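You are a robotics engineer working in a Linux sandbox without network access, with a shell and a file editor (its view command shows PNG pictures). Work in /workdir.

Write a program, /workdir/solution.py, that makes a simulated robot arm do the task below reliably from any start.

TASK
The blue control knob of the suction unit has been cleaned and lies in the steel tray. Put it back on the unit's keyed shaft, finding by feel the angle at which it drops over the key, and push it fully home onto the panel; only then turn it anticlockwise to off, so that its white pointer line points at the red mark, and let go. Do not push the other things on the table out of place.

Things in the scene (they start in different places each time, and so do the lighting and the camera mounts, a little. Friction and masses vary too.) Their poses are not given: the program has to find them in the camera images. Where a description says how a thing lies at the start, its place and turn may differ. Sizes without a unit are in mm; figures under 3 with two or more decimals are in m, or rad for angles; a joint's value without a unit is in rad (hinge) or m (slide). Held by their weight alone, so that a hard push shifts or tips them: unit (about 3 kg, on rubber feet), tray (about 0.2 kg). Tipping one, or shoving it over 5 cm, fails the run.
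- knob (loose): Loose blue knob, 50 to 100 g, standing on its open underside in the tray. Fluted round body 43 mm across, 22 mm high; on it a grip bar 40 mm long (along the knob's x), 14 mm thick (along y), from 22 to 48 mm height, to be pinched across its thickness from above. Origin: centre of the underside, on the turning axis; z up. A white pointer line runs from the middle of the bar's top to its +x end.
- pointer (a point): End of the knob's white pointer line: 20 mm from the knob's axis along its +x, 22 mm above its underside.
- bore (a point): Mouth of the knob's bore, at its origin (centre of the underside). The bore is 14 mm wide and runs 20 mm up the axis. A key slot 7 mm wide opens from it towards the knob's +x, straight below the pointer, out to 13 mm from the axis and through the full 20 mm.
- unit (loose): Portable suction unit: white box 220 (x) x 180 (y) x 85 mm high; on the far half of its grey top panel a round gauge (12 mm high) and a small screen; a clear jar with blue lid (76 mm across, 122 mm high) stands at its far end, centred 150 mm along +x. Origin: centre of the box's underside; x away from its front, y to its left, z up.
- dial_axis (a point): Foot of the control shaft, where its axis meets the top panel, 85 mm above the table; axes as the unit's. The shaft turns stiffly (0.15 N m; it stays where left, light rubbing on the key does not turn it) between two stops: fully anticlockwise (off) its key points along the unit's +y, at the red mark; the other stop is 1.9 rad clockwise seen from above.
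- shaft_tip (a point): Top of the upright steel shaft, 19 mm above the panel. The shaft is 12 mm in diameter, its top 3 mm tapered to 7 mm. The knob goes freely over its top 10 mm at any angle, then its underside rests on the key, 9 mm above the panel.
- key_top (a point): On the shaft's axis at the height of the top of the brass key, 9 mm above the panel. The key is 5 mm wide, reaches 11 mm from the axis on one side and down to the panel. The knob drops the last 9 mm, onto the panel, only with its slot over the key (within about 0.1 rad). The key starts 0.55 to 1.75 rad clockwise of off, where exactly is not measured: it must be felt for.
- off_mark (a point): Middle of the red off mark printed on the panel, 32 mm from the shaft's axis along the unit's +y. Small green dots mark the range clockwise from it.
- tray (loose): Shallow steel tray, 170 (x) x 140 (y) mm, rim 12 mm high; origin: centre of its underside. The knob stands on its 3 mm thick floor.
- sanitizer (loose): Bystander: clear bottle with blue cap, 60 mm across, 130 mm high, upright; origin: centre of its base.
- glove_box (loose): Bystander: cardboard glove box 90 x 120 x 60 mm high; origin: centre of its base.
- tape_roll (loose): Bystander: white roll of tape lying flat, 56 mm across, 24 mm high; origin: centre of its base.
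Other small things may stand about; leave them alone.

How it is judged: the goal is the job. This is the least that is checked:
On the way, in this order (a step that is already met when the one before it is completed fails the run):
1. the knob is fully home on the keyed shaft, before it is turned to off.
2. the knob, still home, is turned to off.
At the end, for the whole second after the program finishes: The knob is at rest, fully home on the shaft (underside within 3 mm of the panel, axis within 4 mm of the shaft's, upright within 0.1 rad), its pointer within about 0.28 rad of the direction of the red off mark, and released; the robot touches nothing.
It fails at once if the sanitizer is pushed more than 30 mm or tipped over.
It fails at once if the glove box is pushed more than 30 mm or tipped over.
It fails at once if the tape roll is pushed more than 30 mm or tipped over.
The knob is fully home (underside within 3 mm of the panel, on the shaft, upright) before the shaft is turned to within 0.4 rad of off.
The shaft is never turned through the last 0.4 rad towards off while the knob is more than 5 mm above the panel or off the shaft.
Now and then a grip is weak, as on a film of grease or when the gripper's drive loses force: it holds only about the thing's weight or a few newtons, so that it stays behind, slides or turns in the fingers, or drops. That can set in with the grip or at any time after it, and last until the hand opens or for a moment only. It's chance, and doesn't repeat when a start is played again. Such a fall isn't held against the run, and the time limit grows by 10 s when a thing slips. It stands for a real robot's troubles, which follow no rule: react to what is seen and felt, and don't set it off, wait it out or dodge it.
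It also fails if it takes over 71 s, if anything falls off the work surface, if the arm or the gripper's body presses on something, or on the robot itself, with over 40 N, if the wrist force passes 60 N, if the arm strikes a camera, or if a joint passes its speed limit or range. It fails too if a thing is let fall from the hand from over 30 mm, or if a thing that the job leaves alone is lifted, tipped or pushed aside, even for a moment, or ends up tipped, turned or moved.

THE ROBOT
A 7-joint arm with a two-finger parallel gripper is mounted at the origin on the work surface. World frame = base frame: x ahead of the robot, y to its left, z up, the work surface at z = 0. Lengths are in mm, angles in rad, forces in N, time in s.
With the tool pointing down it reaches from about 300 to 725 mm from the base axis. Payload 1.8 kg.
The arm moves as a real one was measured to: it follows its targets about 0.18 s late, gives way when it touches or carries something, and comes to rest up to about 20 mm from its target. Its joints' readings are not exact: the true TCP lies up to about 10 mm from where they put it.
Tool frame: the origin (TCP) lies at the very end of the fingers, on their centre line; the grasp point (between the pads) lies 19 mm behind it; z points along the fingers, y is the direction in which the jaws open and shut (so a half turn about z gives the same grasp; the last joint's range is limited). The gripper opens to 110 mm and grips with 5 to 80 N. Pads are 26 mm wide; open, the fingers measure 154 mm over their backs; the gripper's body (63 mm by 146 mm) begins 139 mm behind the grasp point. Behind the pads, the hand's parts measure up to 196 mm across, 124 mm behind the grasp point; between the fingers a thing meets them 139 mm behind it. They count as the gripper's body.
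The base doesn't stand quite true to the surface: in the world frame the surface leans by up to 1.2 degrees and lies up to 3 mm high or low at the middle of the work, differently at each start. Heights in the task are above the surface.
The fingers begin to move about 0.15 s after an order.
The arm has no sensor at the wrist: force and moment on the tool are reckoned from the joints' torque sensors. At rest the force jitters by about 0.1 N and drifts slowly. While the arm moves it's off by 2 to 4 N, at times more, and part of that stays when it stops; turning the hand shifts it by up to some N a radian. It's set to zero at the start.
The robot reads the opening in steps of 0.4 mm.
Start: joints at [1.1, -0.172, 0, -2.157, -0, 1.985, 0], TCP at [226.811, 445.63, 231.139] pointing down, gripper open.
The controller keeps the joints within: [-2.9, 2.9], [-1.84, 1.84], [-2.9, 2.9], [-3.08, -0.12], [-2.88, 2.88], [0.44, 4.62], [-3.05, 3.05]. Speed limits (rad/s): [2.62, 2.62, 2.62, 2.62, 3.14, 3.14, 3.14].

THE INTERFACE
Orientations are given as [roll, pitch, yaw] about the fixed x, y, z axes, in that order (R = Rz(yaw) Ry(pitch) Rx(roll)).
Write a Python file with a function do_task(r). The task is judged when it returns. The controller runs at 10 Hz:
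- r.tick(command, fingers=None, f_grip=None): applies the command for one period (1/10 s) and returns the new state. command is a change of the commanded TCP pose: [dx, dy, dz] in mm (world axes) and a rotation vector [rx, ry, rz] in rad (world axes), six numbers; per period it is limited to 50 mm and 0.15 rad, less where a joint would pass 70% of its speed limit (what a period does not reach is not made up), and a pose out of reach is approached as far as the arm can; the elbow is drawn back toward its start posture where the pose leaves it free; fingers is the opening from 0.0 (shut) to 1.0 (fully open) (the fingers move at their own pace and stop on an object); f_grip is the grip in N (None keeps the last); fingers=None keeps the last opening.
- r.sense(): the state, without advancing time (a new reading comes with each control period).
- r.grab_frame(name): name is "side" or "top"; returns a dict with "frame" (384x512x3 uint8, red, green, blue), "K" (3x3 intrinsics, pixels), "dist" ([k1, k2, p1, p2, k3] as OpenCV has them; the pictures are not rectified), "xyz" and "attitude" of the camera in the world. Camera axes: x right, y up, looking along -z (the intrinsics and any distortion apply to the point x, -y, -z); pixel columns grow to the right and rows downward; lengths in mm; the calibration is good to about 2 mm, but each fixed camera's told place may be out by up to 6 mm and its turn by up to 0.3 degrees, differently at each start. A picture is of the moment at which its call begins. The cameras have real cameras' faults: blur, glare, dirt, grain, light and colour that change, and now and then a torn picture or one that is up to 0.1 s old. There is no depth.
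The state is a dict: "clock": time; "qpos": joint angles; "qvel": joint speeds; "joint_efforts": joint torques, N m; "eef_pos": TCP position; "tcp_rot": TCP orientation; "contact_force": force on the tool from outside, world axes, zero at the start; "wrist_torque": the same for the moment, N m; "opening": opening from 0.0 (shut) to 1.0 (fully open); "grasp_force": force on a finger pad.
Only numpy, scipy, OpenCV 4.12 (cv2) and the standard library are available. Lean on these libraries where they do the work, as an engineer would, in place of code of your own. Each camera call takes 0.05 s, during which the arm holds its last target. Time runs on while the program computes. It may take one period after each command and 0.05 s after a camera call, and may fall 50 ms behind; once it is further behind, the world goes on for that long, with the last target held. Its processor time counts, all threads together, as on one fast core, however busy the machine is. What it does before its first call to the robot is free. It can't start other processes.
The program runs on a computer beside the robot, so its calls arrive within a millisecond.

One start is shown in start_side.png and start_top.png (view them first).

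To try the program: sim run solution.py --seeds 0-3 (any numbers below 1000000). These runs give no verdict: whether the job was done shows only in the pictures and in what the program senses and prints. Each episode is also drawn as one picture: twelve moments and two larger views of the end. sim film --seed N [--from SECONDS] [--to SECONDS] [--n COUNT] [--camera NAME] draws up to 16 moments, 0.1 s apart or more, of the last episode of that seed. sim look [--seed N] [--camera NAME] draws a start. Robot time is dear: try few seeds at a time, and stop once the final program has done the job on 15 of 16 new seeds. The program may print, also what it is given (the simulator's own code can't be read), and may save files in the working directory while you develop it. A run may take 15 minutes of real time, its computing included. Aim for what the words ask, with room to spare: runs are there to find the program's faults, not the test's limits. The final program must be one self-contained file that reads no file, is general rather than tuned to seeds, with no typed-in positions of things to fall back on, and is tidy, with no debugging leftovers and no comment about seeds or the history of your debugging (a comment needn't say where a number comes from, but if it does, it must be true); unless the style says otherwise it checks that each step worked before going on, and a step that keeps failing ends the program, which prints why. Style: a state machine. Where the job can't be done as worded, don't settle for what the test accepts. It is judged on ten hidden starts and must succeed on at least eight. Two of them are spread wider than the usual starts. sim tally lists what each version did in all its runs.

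```bash
cd /workdir; ls -la; sim --help; nproc; python3 -c "import cv2,scipy,numpy;print(cv2.__version__,scipy.__version__,numpy.__version__)"
```

View /workdir/start_side.png

View /workdir/start_top.png

```text
total 444
drwxr-xr-x  3 agent agent   4096 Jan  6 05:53 .
drwxr-xr-x 23 root  root    4096 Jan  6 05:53 ..
drwxr-xr-x  2 agent agent   4096 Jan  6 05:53 pics
-rw-r--r--  1 agent agent 190762 Jan  1  1970 start_side.png
-rw-r--r--  1 agent agent 245896 Jan  1  1970 start_top.png
usage: sim [-h] {run,look,film,tally} ...

positional arguments:
  {run,look,film,tally}

options:
  -h, --help            show this help message and exit
4
4.12.0 1.16.1 2.3.5
```

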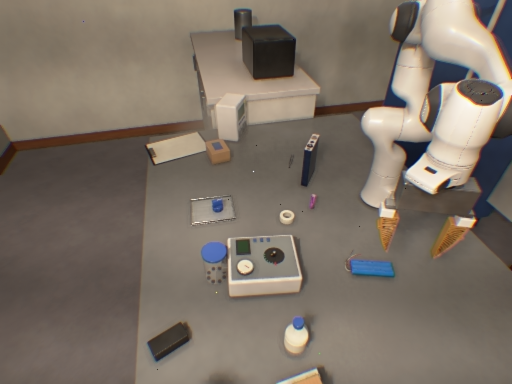

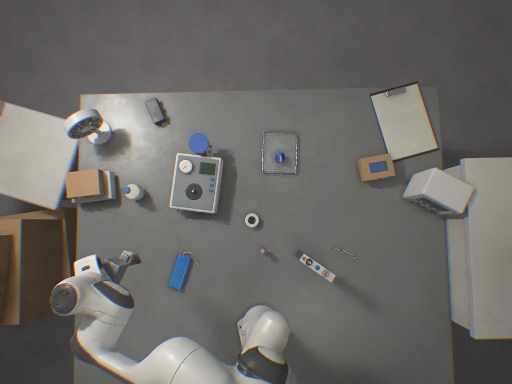

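```bash
cd /workdir; ls pics; for c in run look film tally; do sim $c --help; done; python3 -c "
import cv2
a=cv2.imread('start_top.png');b=cv2.imread('start_side.png')
A=cv2.resize(a[115:235,155:315],None,fx=7,fy=7,interpolation=cv2.INTER_CUBIC)
B=cv2.resize(b[185:305,170:330],None,fx=7,fy=7,interpolation=cv2.INTER_CUBIC)
cv2.imwrite('z.png',cv2.vconcat([A,B]))"
```

View /workdir/z.png

```text
usage: sim run [-h] [--seeds SEEDS] [--film] program

positional arguments:
  program

options:
  -h, --help     show this help message and exit
  --seeds SEEDS
  --film
usage: sim look [-h] [--seed SEED] [--camera CAMERA]

options:
  -h, --help       show this help message and exit
  --seed SEED
  --camera CAMERA
usage: sim film [-h] [--seed SEED] [--from START] [--to STOP] [--n N]
                [--camera CAMERA]

options:
  -h, --help       show this help message and exit
  --seed SEED
  --from START
  --to STOP
  --n N
  --camera CAMERA
usage: sim tally [-h] [program]

positional arguments:
  program

options:
  -h, --help  show this help message and exit
```

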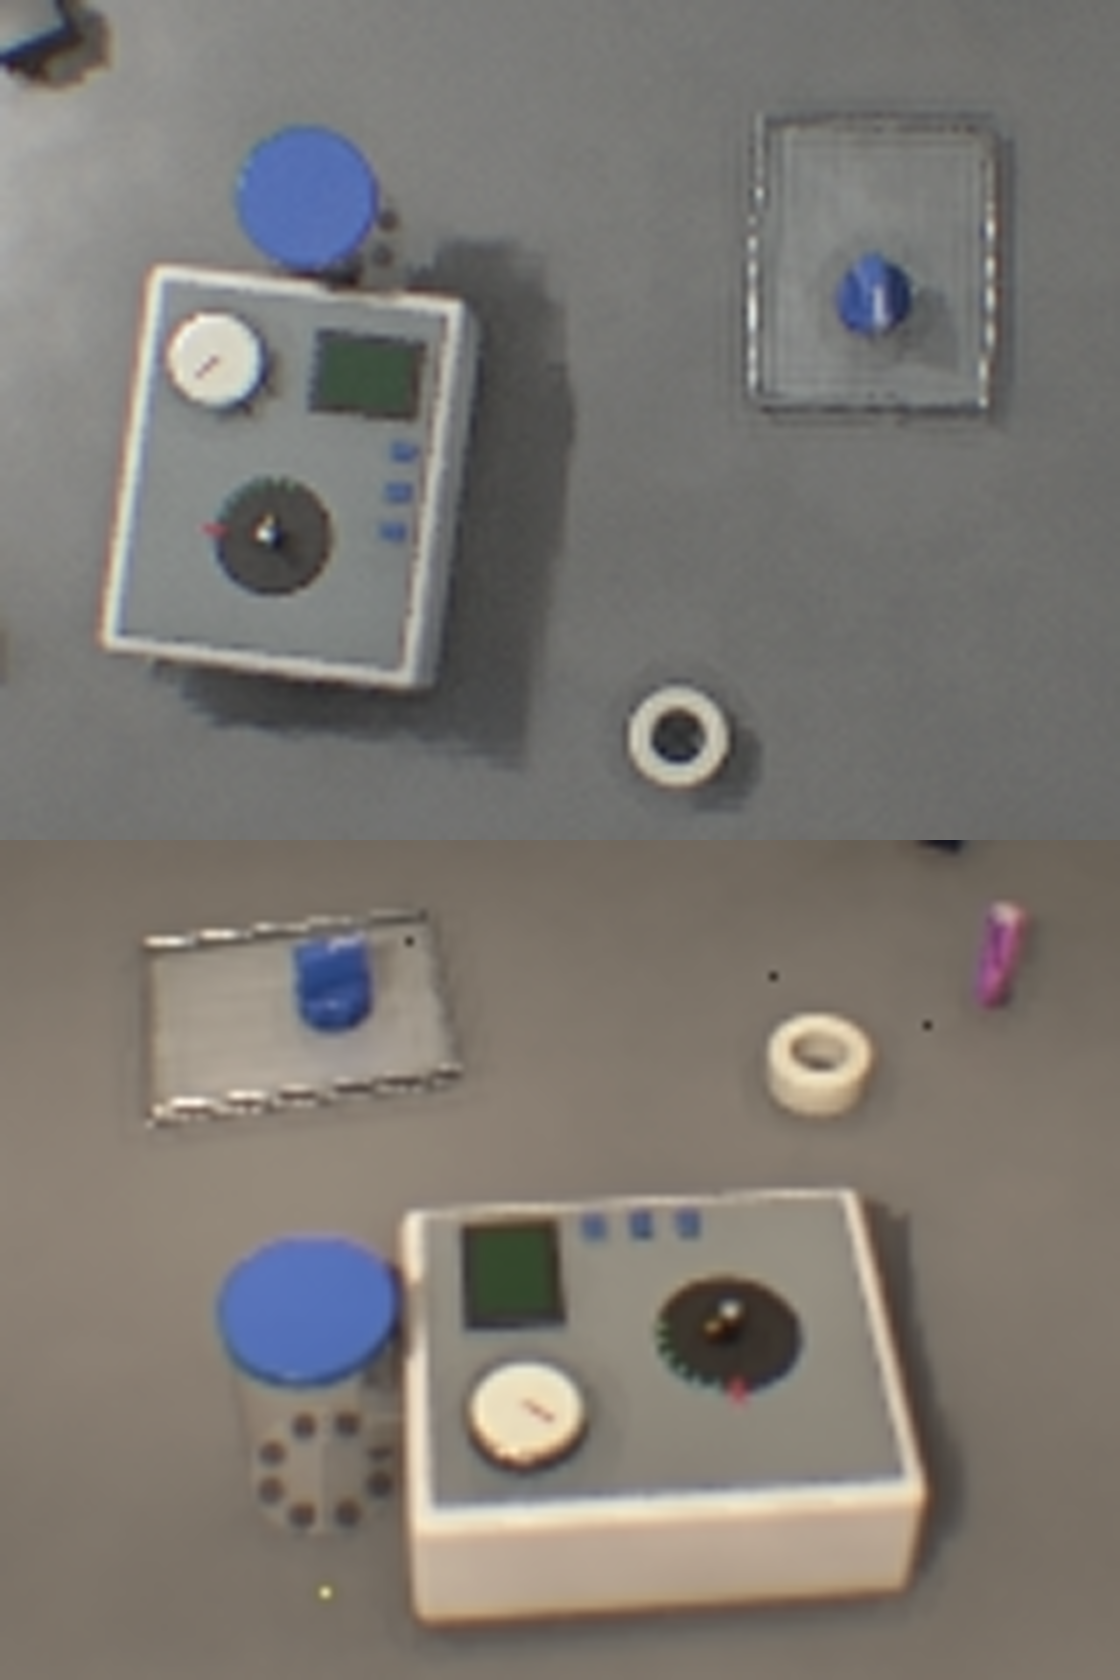

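```bash
cd /workdir; mkdir -p data; cat > cap.py <<'E'
import pickle, time, os, numpy as np
def do_task(r):
    s=r.sense()
    fr={'top':[],'side':[]}
    for i in range(5):
        for n in fr: fr[n].append(r.grab_frame(n))
    k=len([f for f in os.listdir('data') if f.startswith('cap')])
    name='data/cap_%d_%d.pkl'%(time.time()*1000%1e9, os.getpid())
    pickle.dump((s,fr),open(name,'wb'))
    print(name)
    for n in fr:
        f=fr[n][0]; print(n,{k:np.round(v,3).tolist() for k,v in f.items() if k!='frame'})
    print(s)
E
time sim run cap.py --seeds 0-3; ls data pics
```

```text
seed 0: ran (1.8 s)
  peaks (forces smoothed over 0.04 s; joint_speed as a share of its limit): {'wrist_N': 0.05, 'joint_speed': 0.0}
  printed:
    data/cap_214845340_922.pkl
    top {'K': [[368.848, 0.0, 257.58], [0.0, 368.731, 191.249], [0.0, 0.0, 1.0]], 'dist': [0.008, -0.05, -0.0, -0.0, 0.033], 'xyz': [384.997, -28.041, 1482.761], 'attitude': [0.102, 0.01, -1.578]}
    side {'K': [[314.256, 0.0, 257.388], [0.0, 313.776, 194.5], [0.0, 0.0, 1.0]], 'dist': [-0.054, 0.06, 0.0, 0.001, -0.02], 'xyz': [729.428, 822.169, 838.835], 'attitude': [0.854, -0.02, 2.923]}
    {'clock': 0.0, 'qpos': array([ 1.09999886e+00, -1.68937061e-01,  2.32438122e-06, -2.15619378e+00,
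            1.32473548e-07,  1.98540940e+00,  2.16087590e-06]), 'qvel': array([-0.00174151, -0.00054553, -0.00119198, -0.00013948,  0.00090253,
            0.00228809,  0.00033449]), 'joint_efforts': array([ -0.1575013 , -27.61870415,  -0.32613329,  25.17818504,
             0.7307836 ,   2.62372355,  -0.04651491]), 'eef_pos': array([226.84426944, 445.69572865, 230.02105755]), 'tcp_rot': array([3.14159238e+00, 1.84731646e-03, 1.09999893e+00]), 'contact_force': array([0., 0., 0.]), 'wrist_torque': array([-0.00350954, -0.0022701 , -0.00527891]), 'grasp_force': 0.0, 'opening': 1.0002533936651583}
seed 1: ran (1.8 s)
  peaks (forces smoothed over 0.04 s; joint_speed as a share of its limit): {'wrist_N': 0.06, 'joint_speed': 0.0}
  printed:
    data/cap_214843853_921.pkl
    top {'K': [[368.848, 0.0, 257.58], [0.0, 368.731, 191.249], [0.0, 0.0, 1.0]], 'dist': [0.008, -0.05, -0.0, -0.0, 0.033], 'xyz': [391.869, 0.685, 1503.475], 'attitude': [0.093, 0.002, -1.591]}
    side {'K': [[314.256, 0.0, 257.388], [0.0, 313.776, 194.5], [0.0, 0.0, 1.0]], 'dist': [-0.054, 0.06, 0.0, 0.001, -0.02], 'xyz': [742.606, 846.706, 836.767], 'attitude': [0.862, 0.001, 2.891]}
    {'clock': 0.0, 'qpos': array([ 1.10000025e+00, -1.68900708e-01,  5.41772865e-07, -2.15619289e+00,
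            4.35037105e-07,  1.98543225e+00, -7.62797407e-07]), 'qvel': array([-0.00142536,  0.00024364,  0.00181115,  0.00168932,  0.00083723,
            0.00165675,  0.00101226]), 'joint_efforts': array([ -0.40914211, -27.07419401,  -0.61809421,  25.31311175,
             0.73221552,   2.68507979,  -0.04740397]), 'eef_pos': array([226.84641437, 445.69979743, 230.00529459]), 'tcp_rot': array([-3.14159235e+00,  1.85993164e-03,  1.10000137e+00]), 'contact_force': array([0., 0., 0.]), 'wrist_torque': array([ 0.00520928, -0.01191858,  0.00352623]), 'grasp_force': 0.0, 'opening': 1.0002533936651583}
seed 2: ran (1.8 s)
  peaks (forces smoothed over 0.04 s; joint_speed as a share of its limit): {'wrist_N': 0.04, 'joint_speed': 0.0}
  printed:
    data/cap_214840793_924.pkl
    top {'K': [[368.848, 0.0, 257.58], [0.0, 368.731, 191.249], [0.0, 0.0, 1.0]], 'dist': [0.008, -0.05, -0.0, -0.0, 0.033], 'xyz': [373.107, -4.906, 1505.61], 'attitude': [0.11, -0.008, -1.556]}
    side {'K': [[314.256, 0.0, 257.388], [0.0, 313.776, 194.5], [0.0, 0.0, 1.0]], 'dist': [-0.054, 0.06, 0.0, 0.001, -0.02], 'xyz': [721.93, 837.659, 875.045], 'attitude': [0.835, -0.002, 2.939]}
    {'clock': 0.0, 'qpos': array([ 1.10000206e+00, -1.68943221e-01,  1.17717462e-06, -2.15619399e+00,
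           -7.89813237e-07,  1.98541011e+00,  4.91382551e-07]), 'qvel': array([ 0.00107248,  0.00050213,  0.00082421, -0.00161892,  0.00063518,
            0.00037411,  0.00044866]), 'joint_efforts': array([ -0.09525371, -27.73891278,  -0.26481605,  25.14876528,
             0.7363835 ,   2.61126847,  -0.0592586 ]), 'eef_pos': array([226.84392041, 445.69679383, 230.02410087]), 'tcp_rot': array([3.14159173e+00, 1.84065824e-03, 1.10000305e+00]), 'contact_force': array([0., 0., 0.]), 'wrist_torque': array([ 0.00131194,  0.00684447, -0.00372775]), 'grasp_force': 0.0, 'opening': 1.0002533936651583}
seed 3: ran (1.8 s)
  peaks (forces smoothed over 0.04 s; joint_speed as a share of its limit): {'wrist_N': 0.05, 'joint_speed': 0.0}
  printed:
    data/cap_214840815_923.pkl
    top {'K': [[368.848, 0.0, 257.58], [0.0, 368.731, 191.249], [0.0, 0.0, 1.0]], 'dist': [0.008, -0.05, -0.0, -0.0, 0.033], 'xyz': [361.558, -9.471, 1502.281], 'attitude': [0.102, 0.011, -1.547]}
    side {'K': [[314.256, 0.0, 257.388], [0.0, 313.776, 194.5], [0.0, 0.0, 1.0]], 'dist': [-0.054, 0.06, 0.0, 0.001, -0.02], 'xyz': [692.194, 850.529, 833.86], 'attitude': [0.881, 0.012, 2.926]}
    {'clock': 0.0, 'qpos': array([ 1.10000080e+00, -1.68943880e-01, -1.91467952e-07, -2.15619517e+00,
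            4.13818956e-06,  1.98540773e+00,  6.99116166e-07]), 'qvel': array([ 3.30397538e-05,  8.54027208e-04, -2.85830717e-04, -7.40488114e-04,
           -1.86826247e-05, -8.02792760e-04, -2.32580031e-05]), 'joint_efforts': array([  0.40944602, -27.73640027,   0.31574607,  25.13444804,
             0.76707453,   2.61668434,  -0.0445908 ]), 'eef_pos': array([226.84324083, 445.6957177 , 230.02366496]), 'tcp_rot': array([-3.14158884e+00,  1.84356069e-03,  1.09999825e+00]), 'contact_force': array([0., 0., 0.]), 'wrist_torque': array([-0.003467  , -0.00481976, -0.00737024]), 'grasp_force': 0.0, 'opening': 1.0002533936651583}
4 run
data:
cap_214840793_924.pkl
cap_214840815_923.pkl
cap_214843853_921.pkl
cap_214845340_922.pkl

pics:

real	0m21.090s
user	0m0.042s
sys	0m0.020s
```

```bash
cd /workdir; sim run cap.py --seeds 4-15 | grep -E "^seed|data/" | paste - - | awk '{print $2,$NF}' > map.txt; cat >> map.txt <<E
0: data/cap_214845340_922.pkl
1: data/cap_214843853_921.pkl
2: data/cap_214840793_924.pkl
3: data/cap_214840815_923.pkl
E
while read s f; do mv $f data/s${s%:}.pkl; done < map.txt; ls data; ls -R . | head -50
python3 -c "
import pickle,cv2,numpy as np
for n in ['top','side']:
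  ims=[pickle.load(open(f'data/s{i}.pkl','rb'))[1][n][0]['frame'][:,:,::-1] for i in range(16)]
  cv2.imwrite(f'all_{n}.png',cv2.vconcat([cv2.hconcat(ims[i*4:i*4+4]) for i in range(4)]))
"
```

View /workdir/all_top.png

View /workdir/all_side.png

```text
s0.pkl
s1.pkl
s10.pkl
s11.pkl
s12.pkl
s13.pkl
s14.pkl
s15.pkl
s2.pkl
s3.pkl
s4.pkl
s5.pkl
s6.pkl
s7.pkl
s8.pkl
s9.pkl
.:
cap.py
data
map.txt
pics
start_side.png
start_top.png
z.png

./data:
s0.pkl
s1.pkl
s10.pkl
s11.pkl
s12.pkl
s13.pkl
s14.pkl
s15.pkl
s2.pkl
s3.pkl
s4.pkl
s5.pkl
s6.pkl
s7.pkl
s8.pkl
s9.pkl

./pics:
```

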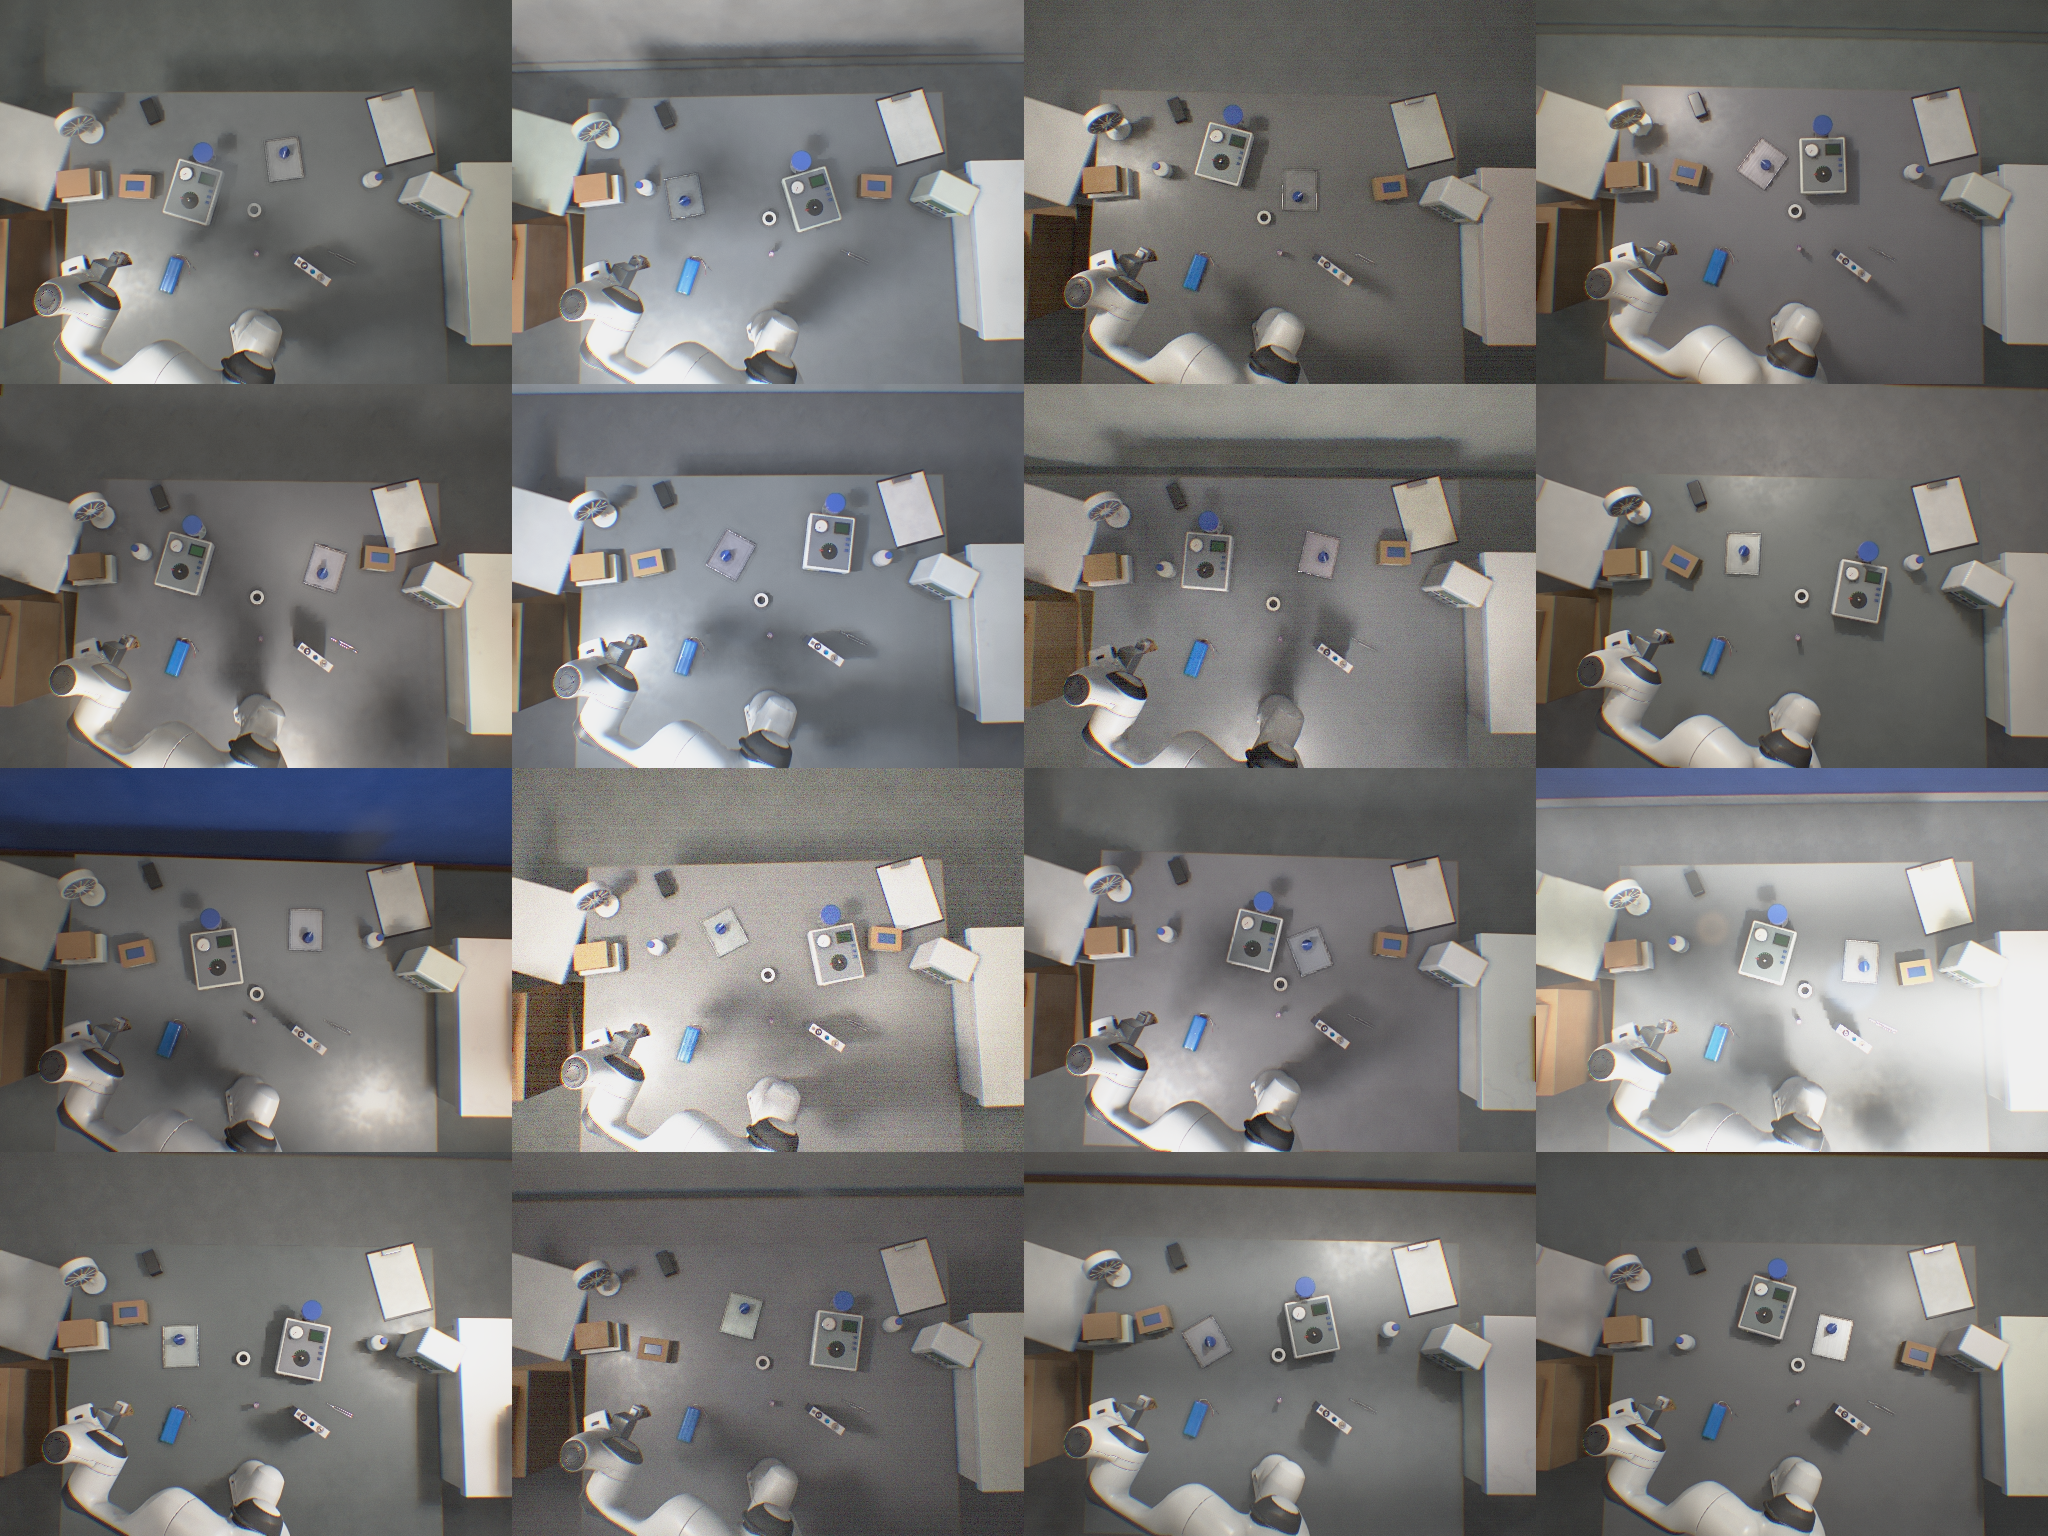

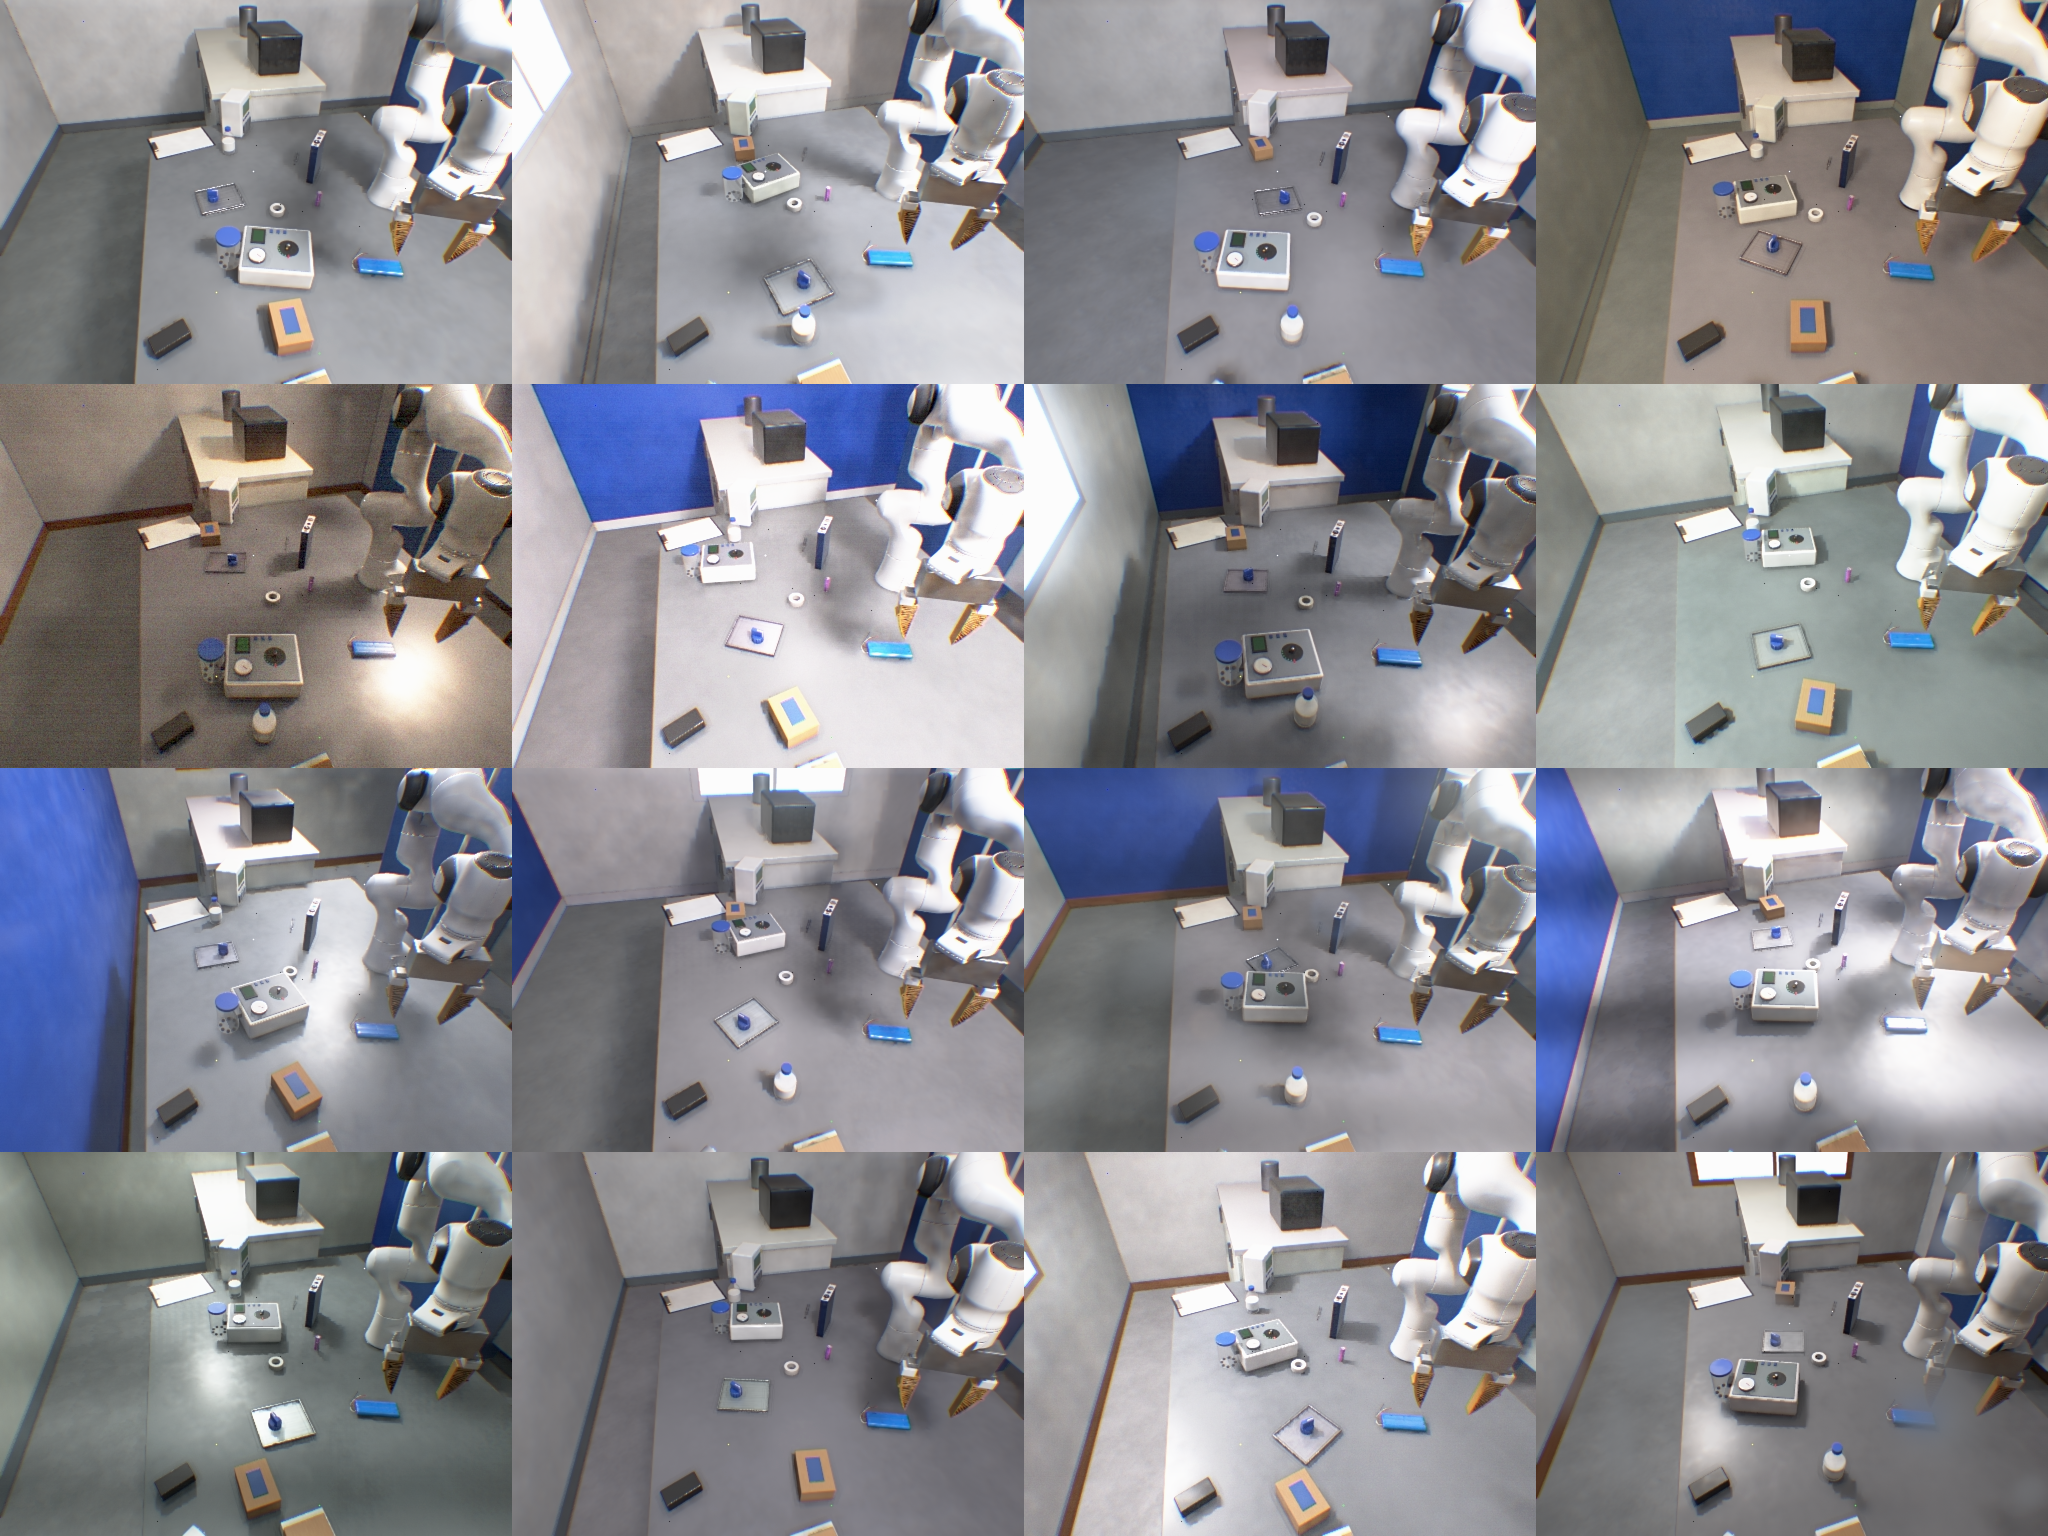

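```bash
cd /workdir; cat > vis0.py <<'E'
import pickle,cv2,numpy as np
from scipy.spatial.transform import Rotation as Rot
class Cam:
    def __init__(s,fr):
        f=fr[0]; s.K=np.array(f['K']); s.d=np.array(f['dist']); s.p=np.array(f['xyz'])
        s.R=Rot.from_euler('xyz',f['attitude']).as_matrix()@np.diag([1,-1,-1])
        s.img=np.mean([g['frame'] for g in fr],0).astype(np.float32)
    def proj(s,P):
        c=(P-s.p)@s.R; x=c[...,0]/c[...,2]; y=c[...,1]/c[...,2]
        k1,k2,p1,p2,k3=s.d; r2=x*x+y*y; g=1+r2*(k1+r2*(k2+r2*k3))
        return np.stack([s.K[0,0]*(x*g+2*p1*x*y+p2*(r2+2*x*x))+s.K[0,2], s.K[1,1]*(y*g+p1*(r2+2*y*y)+2*p2*x*y)+s.K[1,2]],-1)
    def back(s,uv,z):
        n=cv2.undistortPoints(np.array(uv,float).reshape(1,1,2),s.K,s.d).ravel()
        d=s.R@np.array([*n,1]); return s.p+d*(z-s.p[2])/d[2]
    def ortho(s,c,yaw,hx,hy,res):
        X,Y=np.meshgrid(np.arange(-hx,hx+.01,res),np.arange(hy,-hy-.01,-res))
        P=np.stack([c[0]+X*np.cos(yaw)-Y*np.sin(yaw),c[1]+X*np.sin(yaw)+Y*np.cos(yaw),X*0+c[2]],-1)
        return cv2.remap(s.img,s.proj(P).astype(np.float32),None,cv2.INTER_CUBIC)
def load(i):
    s,fr=pickle.load(open(f'data/s{i}.pkl','rb')); return Cam(fr['top']),Cam(fr['side'])
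def save(n,ims,w):
    ims=[np.clip(i,0,255).astype(np.uint8) for i in ims]
    while len(ims)%w: ims.append(ims[0]*0)
    cv2.imwrite(n,cv2.vconcat([cv2.hconcat(ims[i:i+w]) for i in range(0,len(ims),w)])[:,:,::-1])
if __name__=='__main__':
    kn=[(285,152),(685,200),(1298,197),(1766,165),(322,573),(726,555),(1322,556),(1744,551),(308,937),(720,929),(1307,944),(1863,965),(178,1339),(744,1308),(1209,1342),(1831,1329)]
    ims=[]
    for i in range(16):
        t,s=load(i); u,v=kn[i][0]%512,kn[i][1]%384
        P=t.back((u,v),35); print(i,P.round())
        ims.append(cv2.resize(t.img[v-12:v+13,u-12:u+13],None,fx=9,fy=9,interpolation=cv2.INTER_NEAREST))
        u,v=s.proj(P-[0,0,10]).round().astype(int)
        ims.append(cv2.resize(s.img[v-12:v+13,u-12:u+13],None,fx=9,fy=9,interpolation=cv2.INTER_NEAREST))
    save('z.png',ims,8)
    t,s=load(7); fr=pickle.load(open('data/s7.pkl','rb'))[1]
    print([ (f['xyz'],f['attitude']) for f in fr['top']])
E
python3 vis0.py
```

View /workdir/z.png

```text
0 [ 689. -125.   35.]
1 [501. 339.  35.]
2 [514. -80.  35.]
3 [615. 124.  35.]
4 [ 546. -253.   35.]
5 [605. 160.  35.]
6 [ 615. -179.   35.]
7 [621. 210.  35.]
8 [ 624. -222.   35.]
9 [668. 189.  35.]
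10 [ 572. -118.   35.]
11 [ 501. -271.   35.]
12 [546. 305.  35.]
13 [673. 100.  35.]
14 [505. 277.  35.]
15 [ 577. -138.   35.]
[(array([ 349.86079017,  -34.50772519, 1484.87452268]), array([ 0.1233603 ,  0.02615381, -1.54086234])), (array([ 349.86079017,  -34.50772519, 1484.87452268]), array([ 0.1233603 ,  0.02615381, -1.54086234])), (array([ 349.86079017,  -34.50772519, 1484.87452268]), array([ 0.1233603 ,  0.02615381, -1.54086234])), (array([ 349.86079017,  -34.50772519, 1484.87452268]), array([ 0.1233603 ,  0.02615381, -1.54086234])), (array([ 349.86079017,  -34.50772519, 1484.87452268]), array([ 0.1233603 ,  0.02615381, -1.54086234]))]
```

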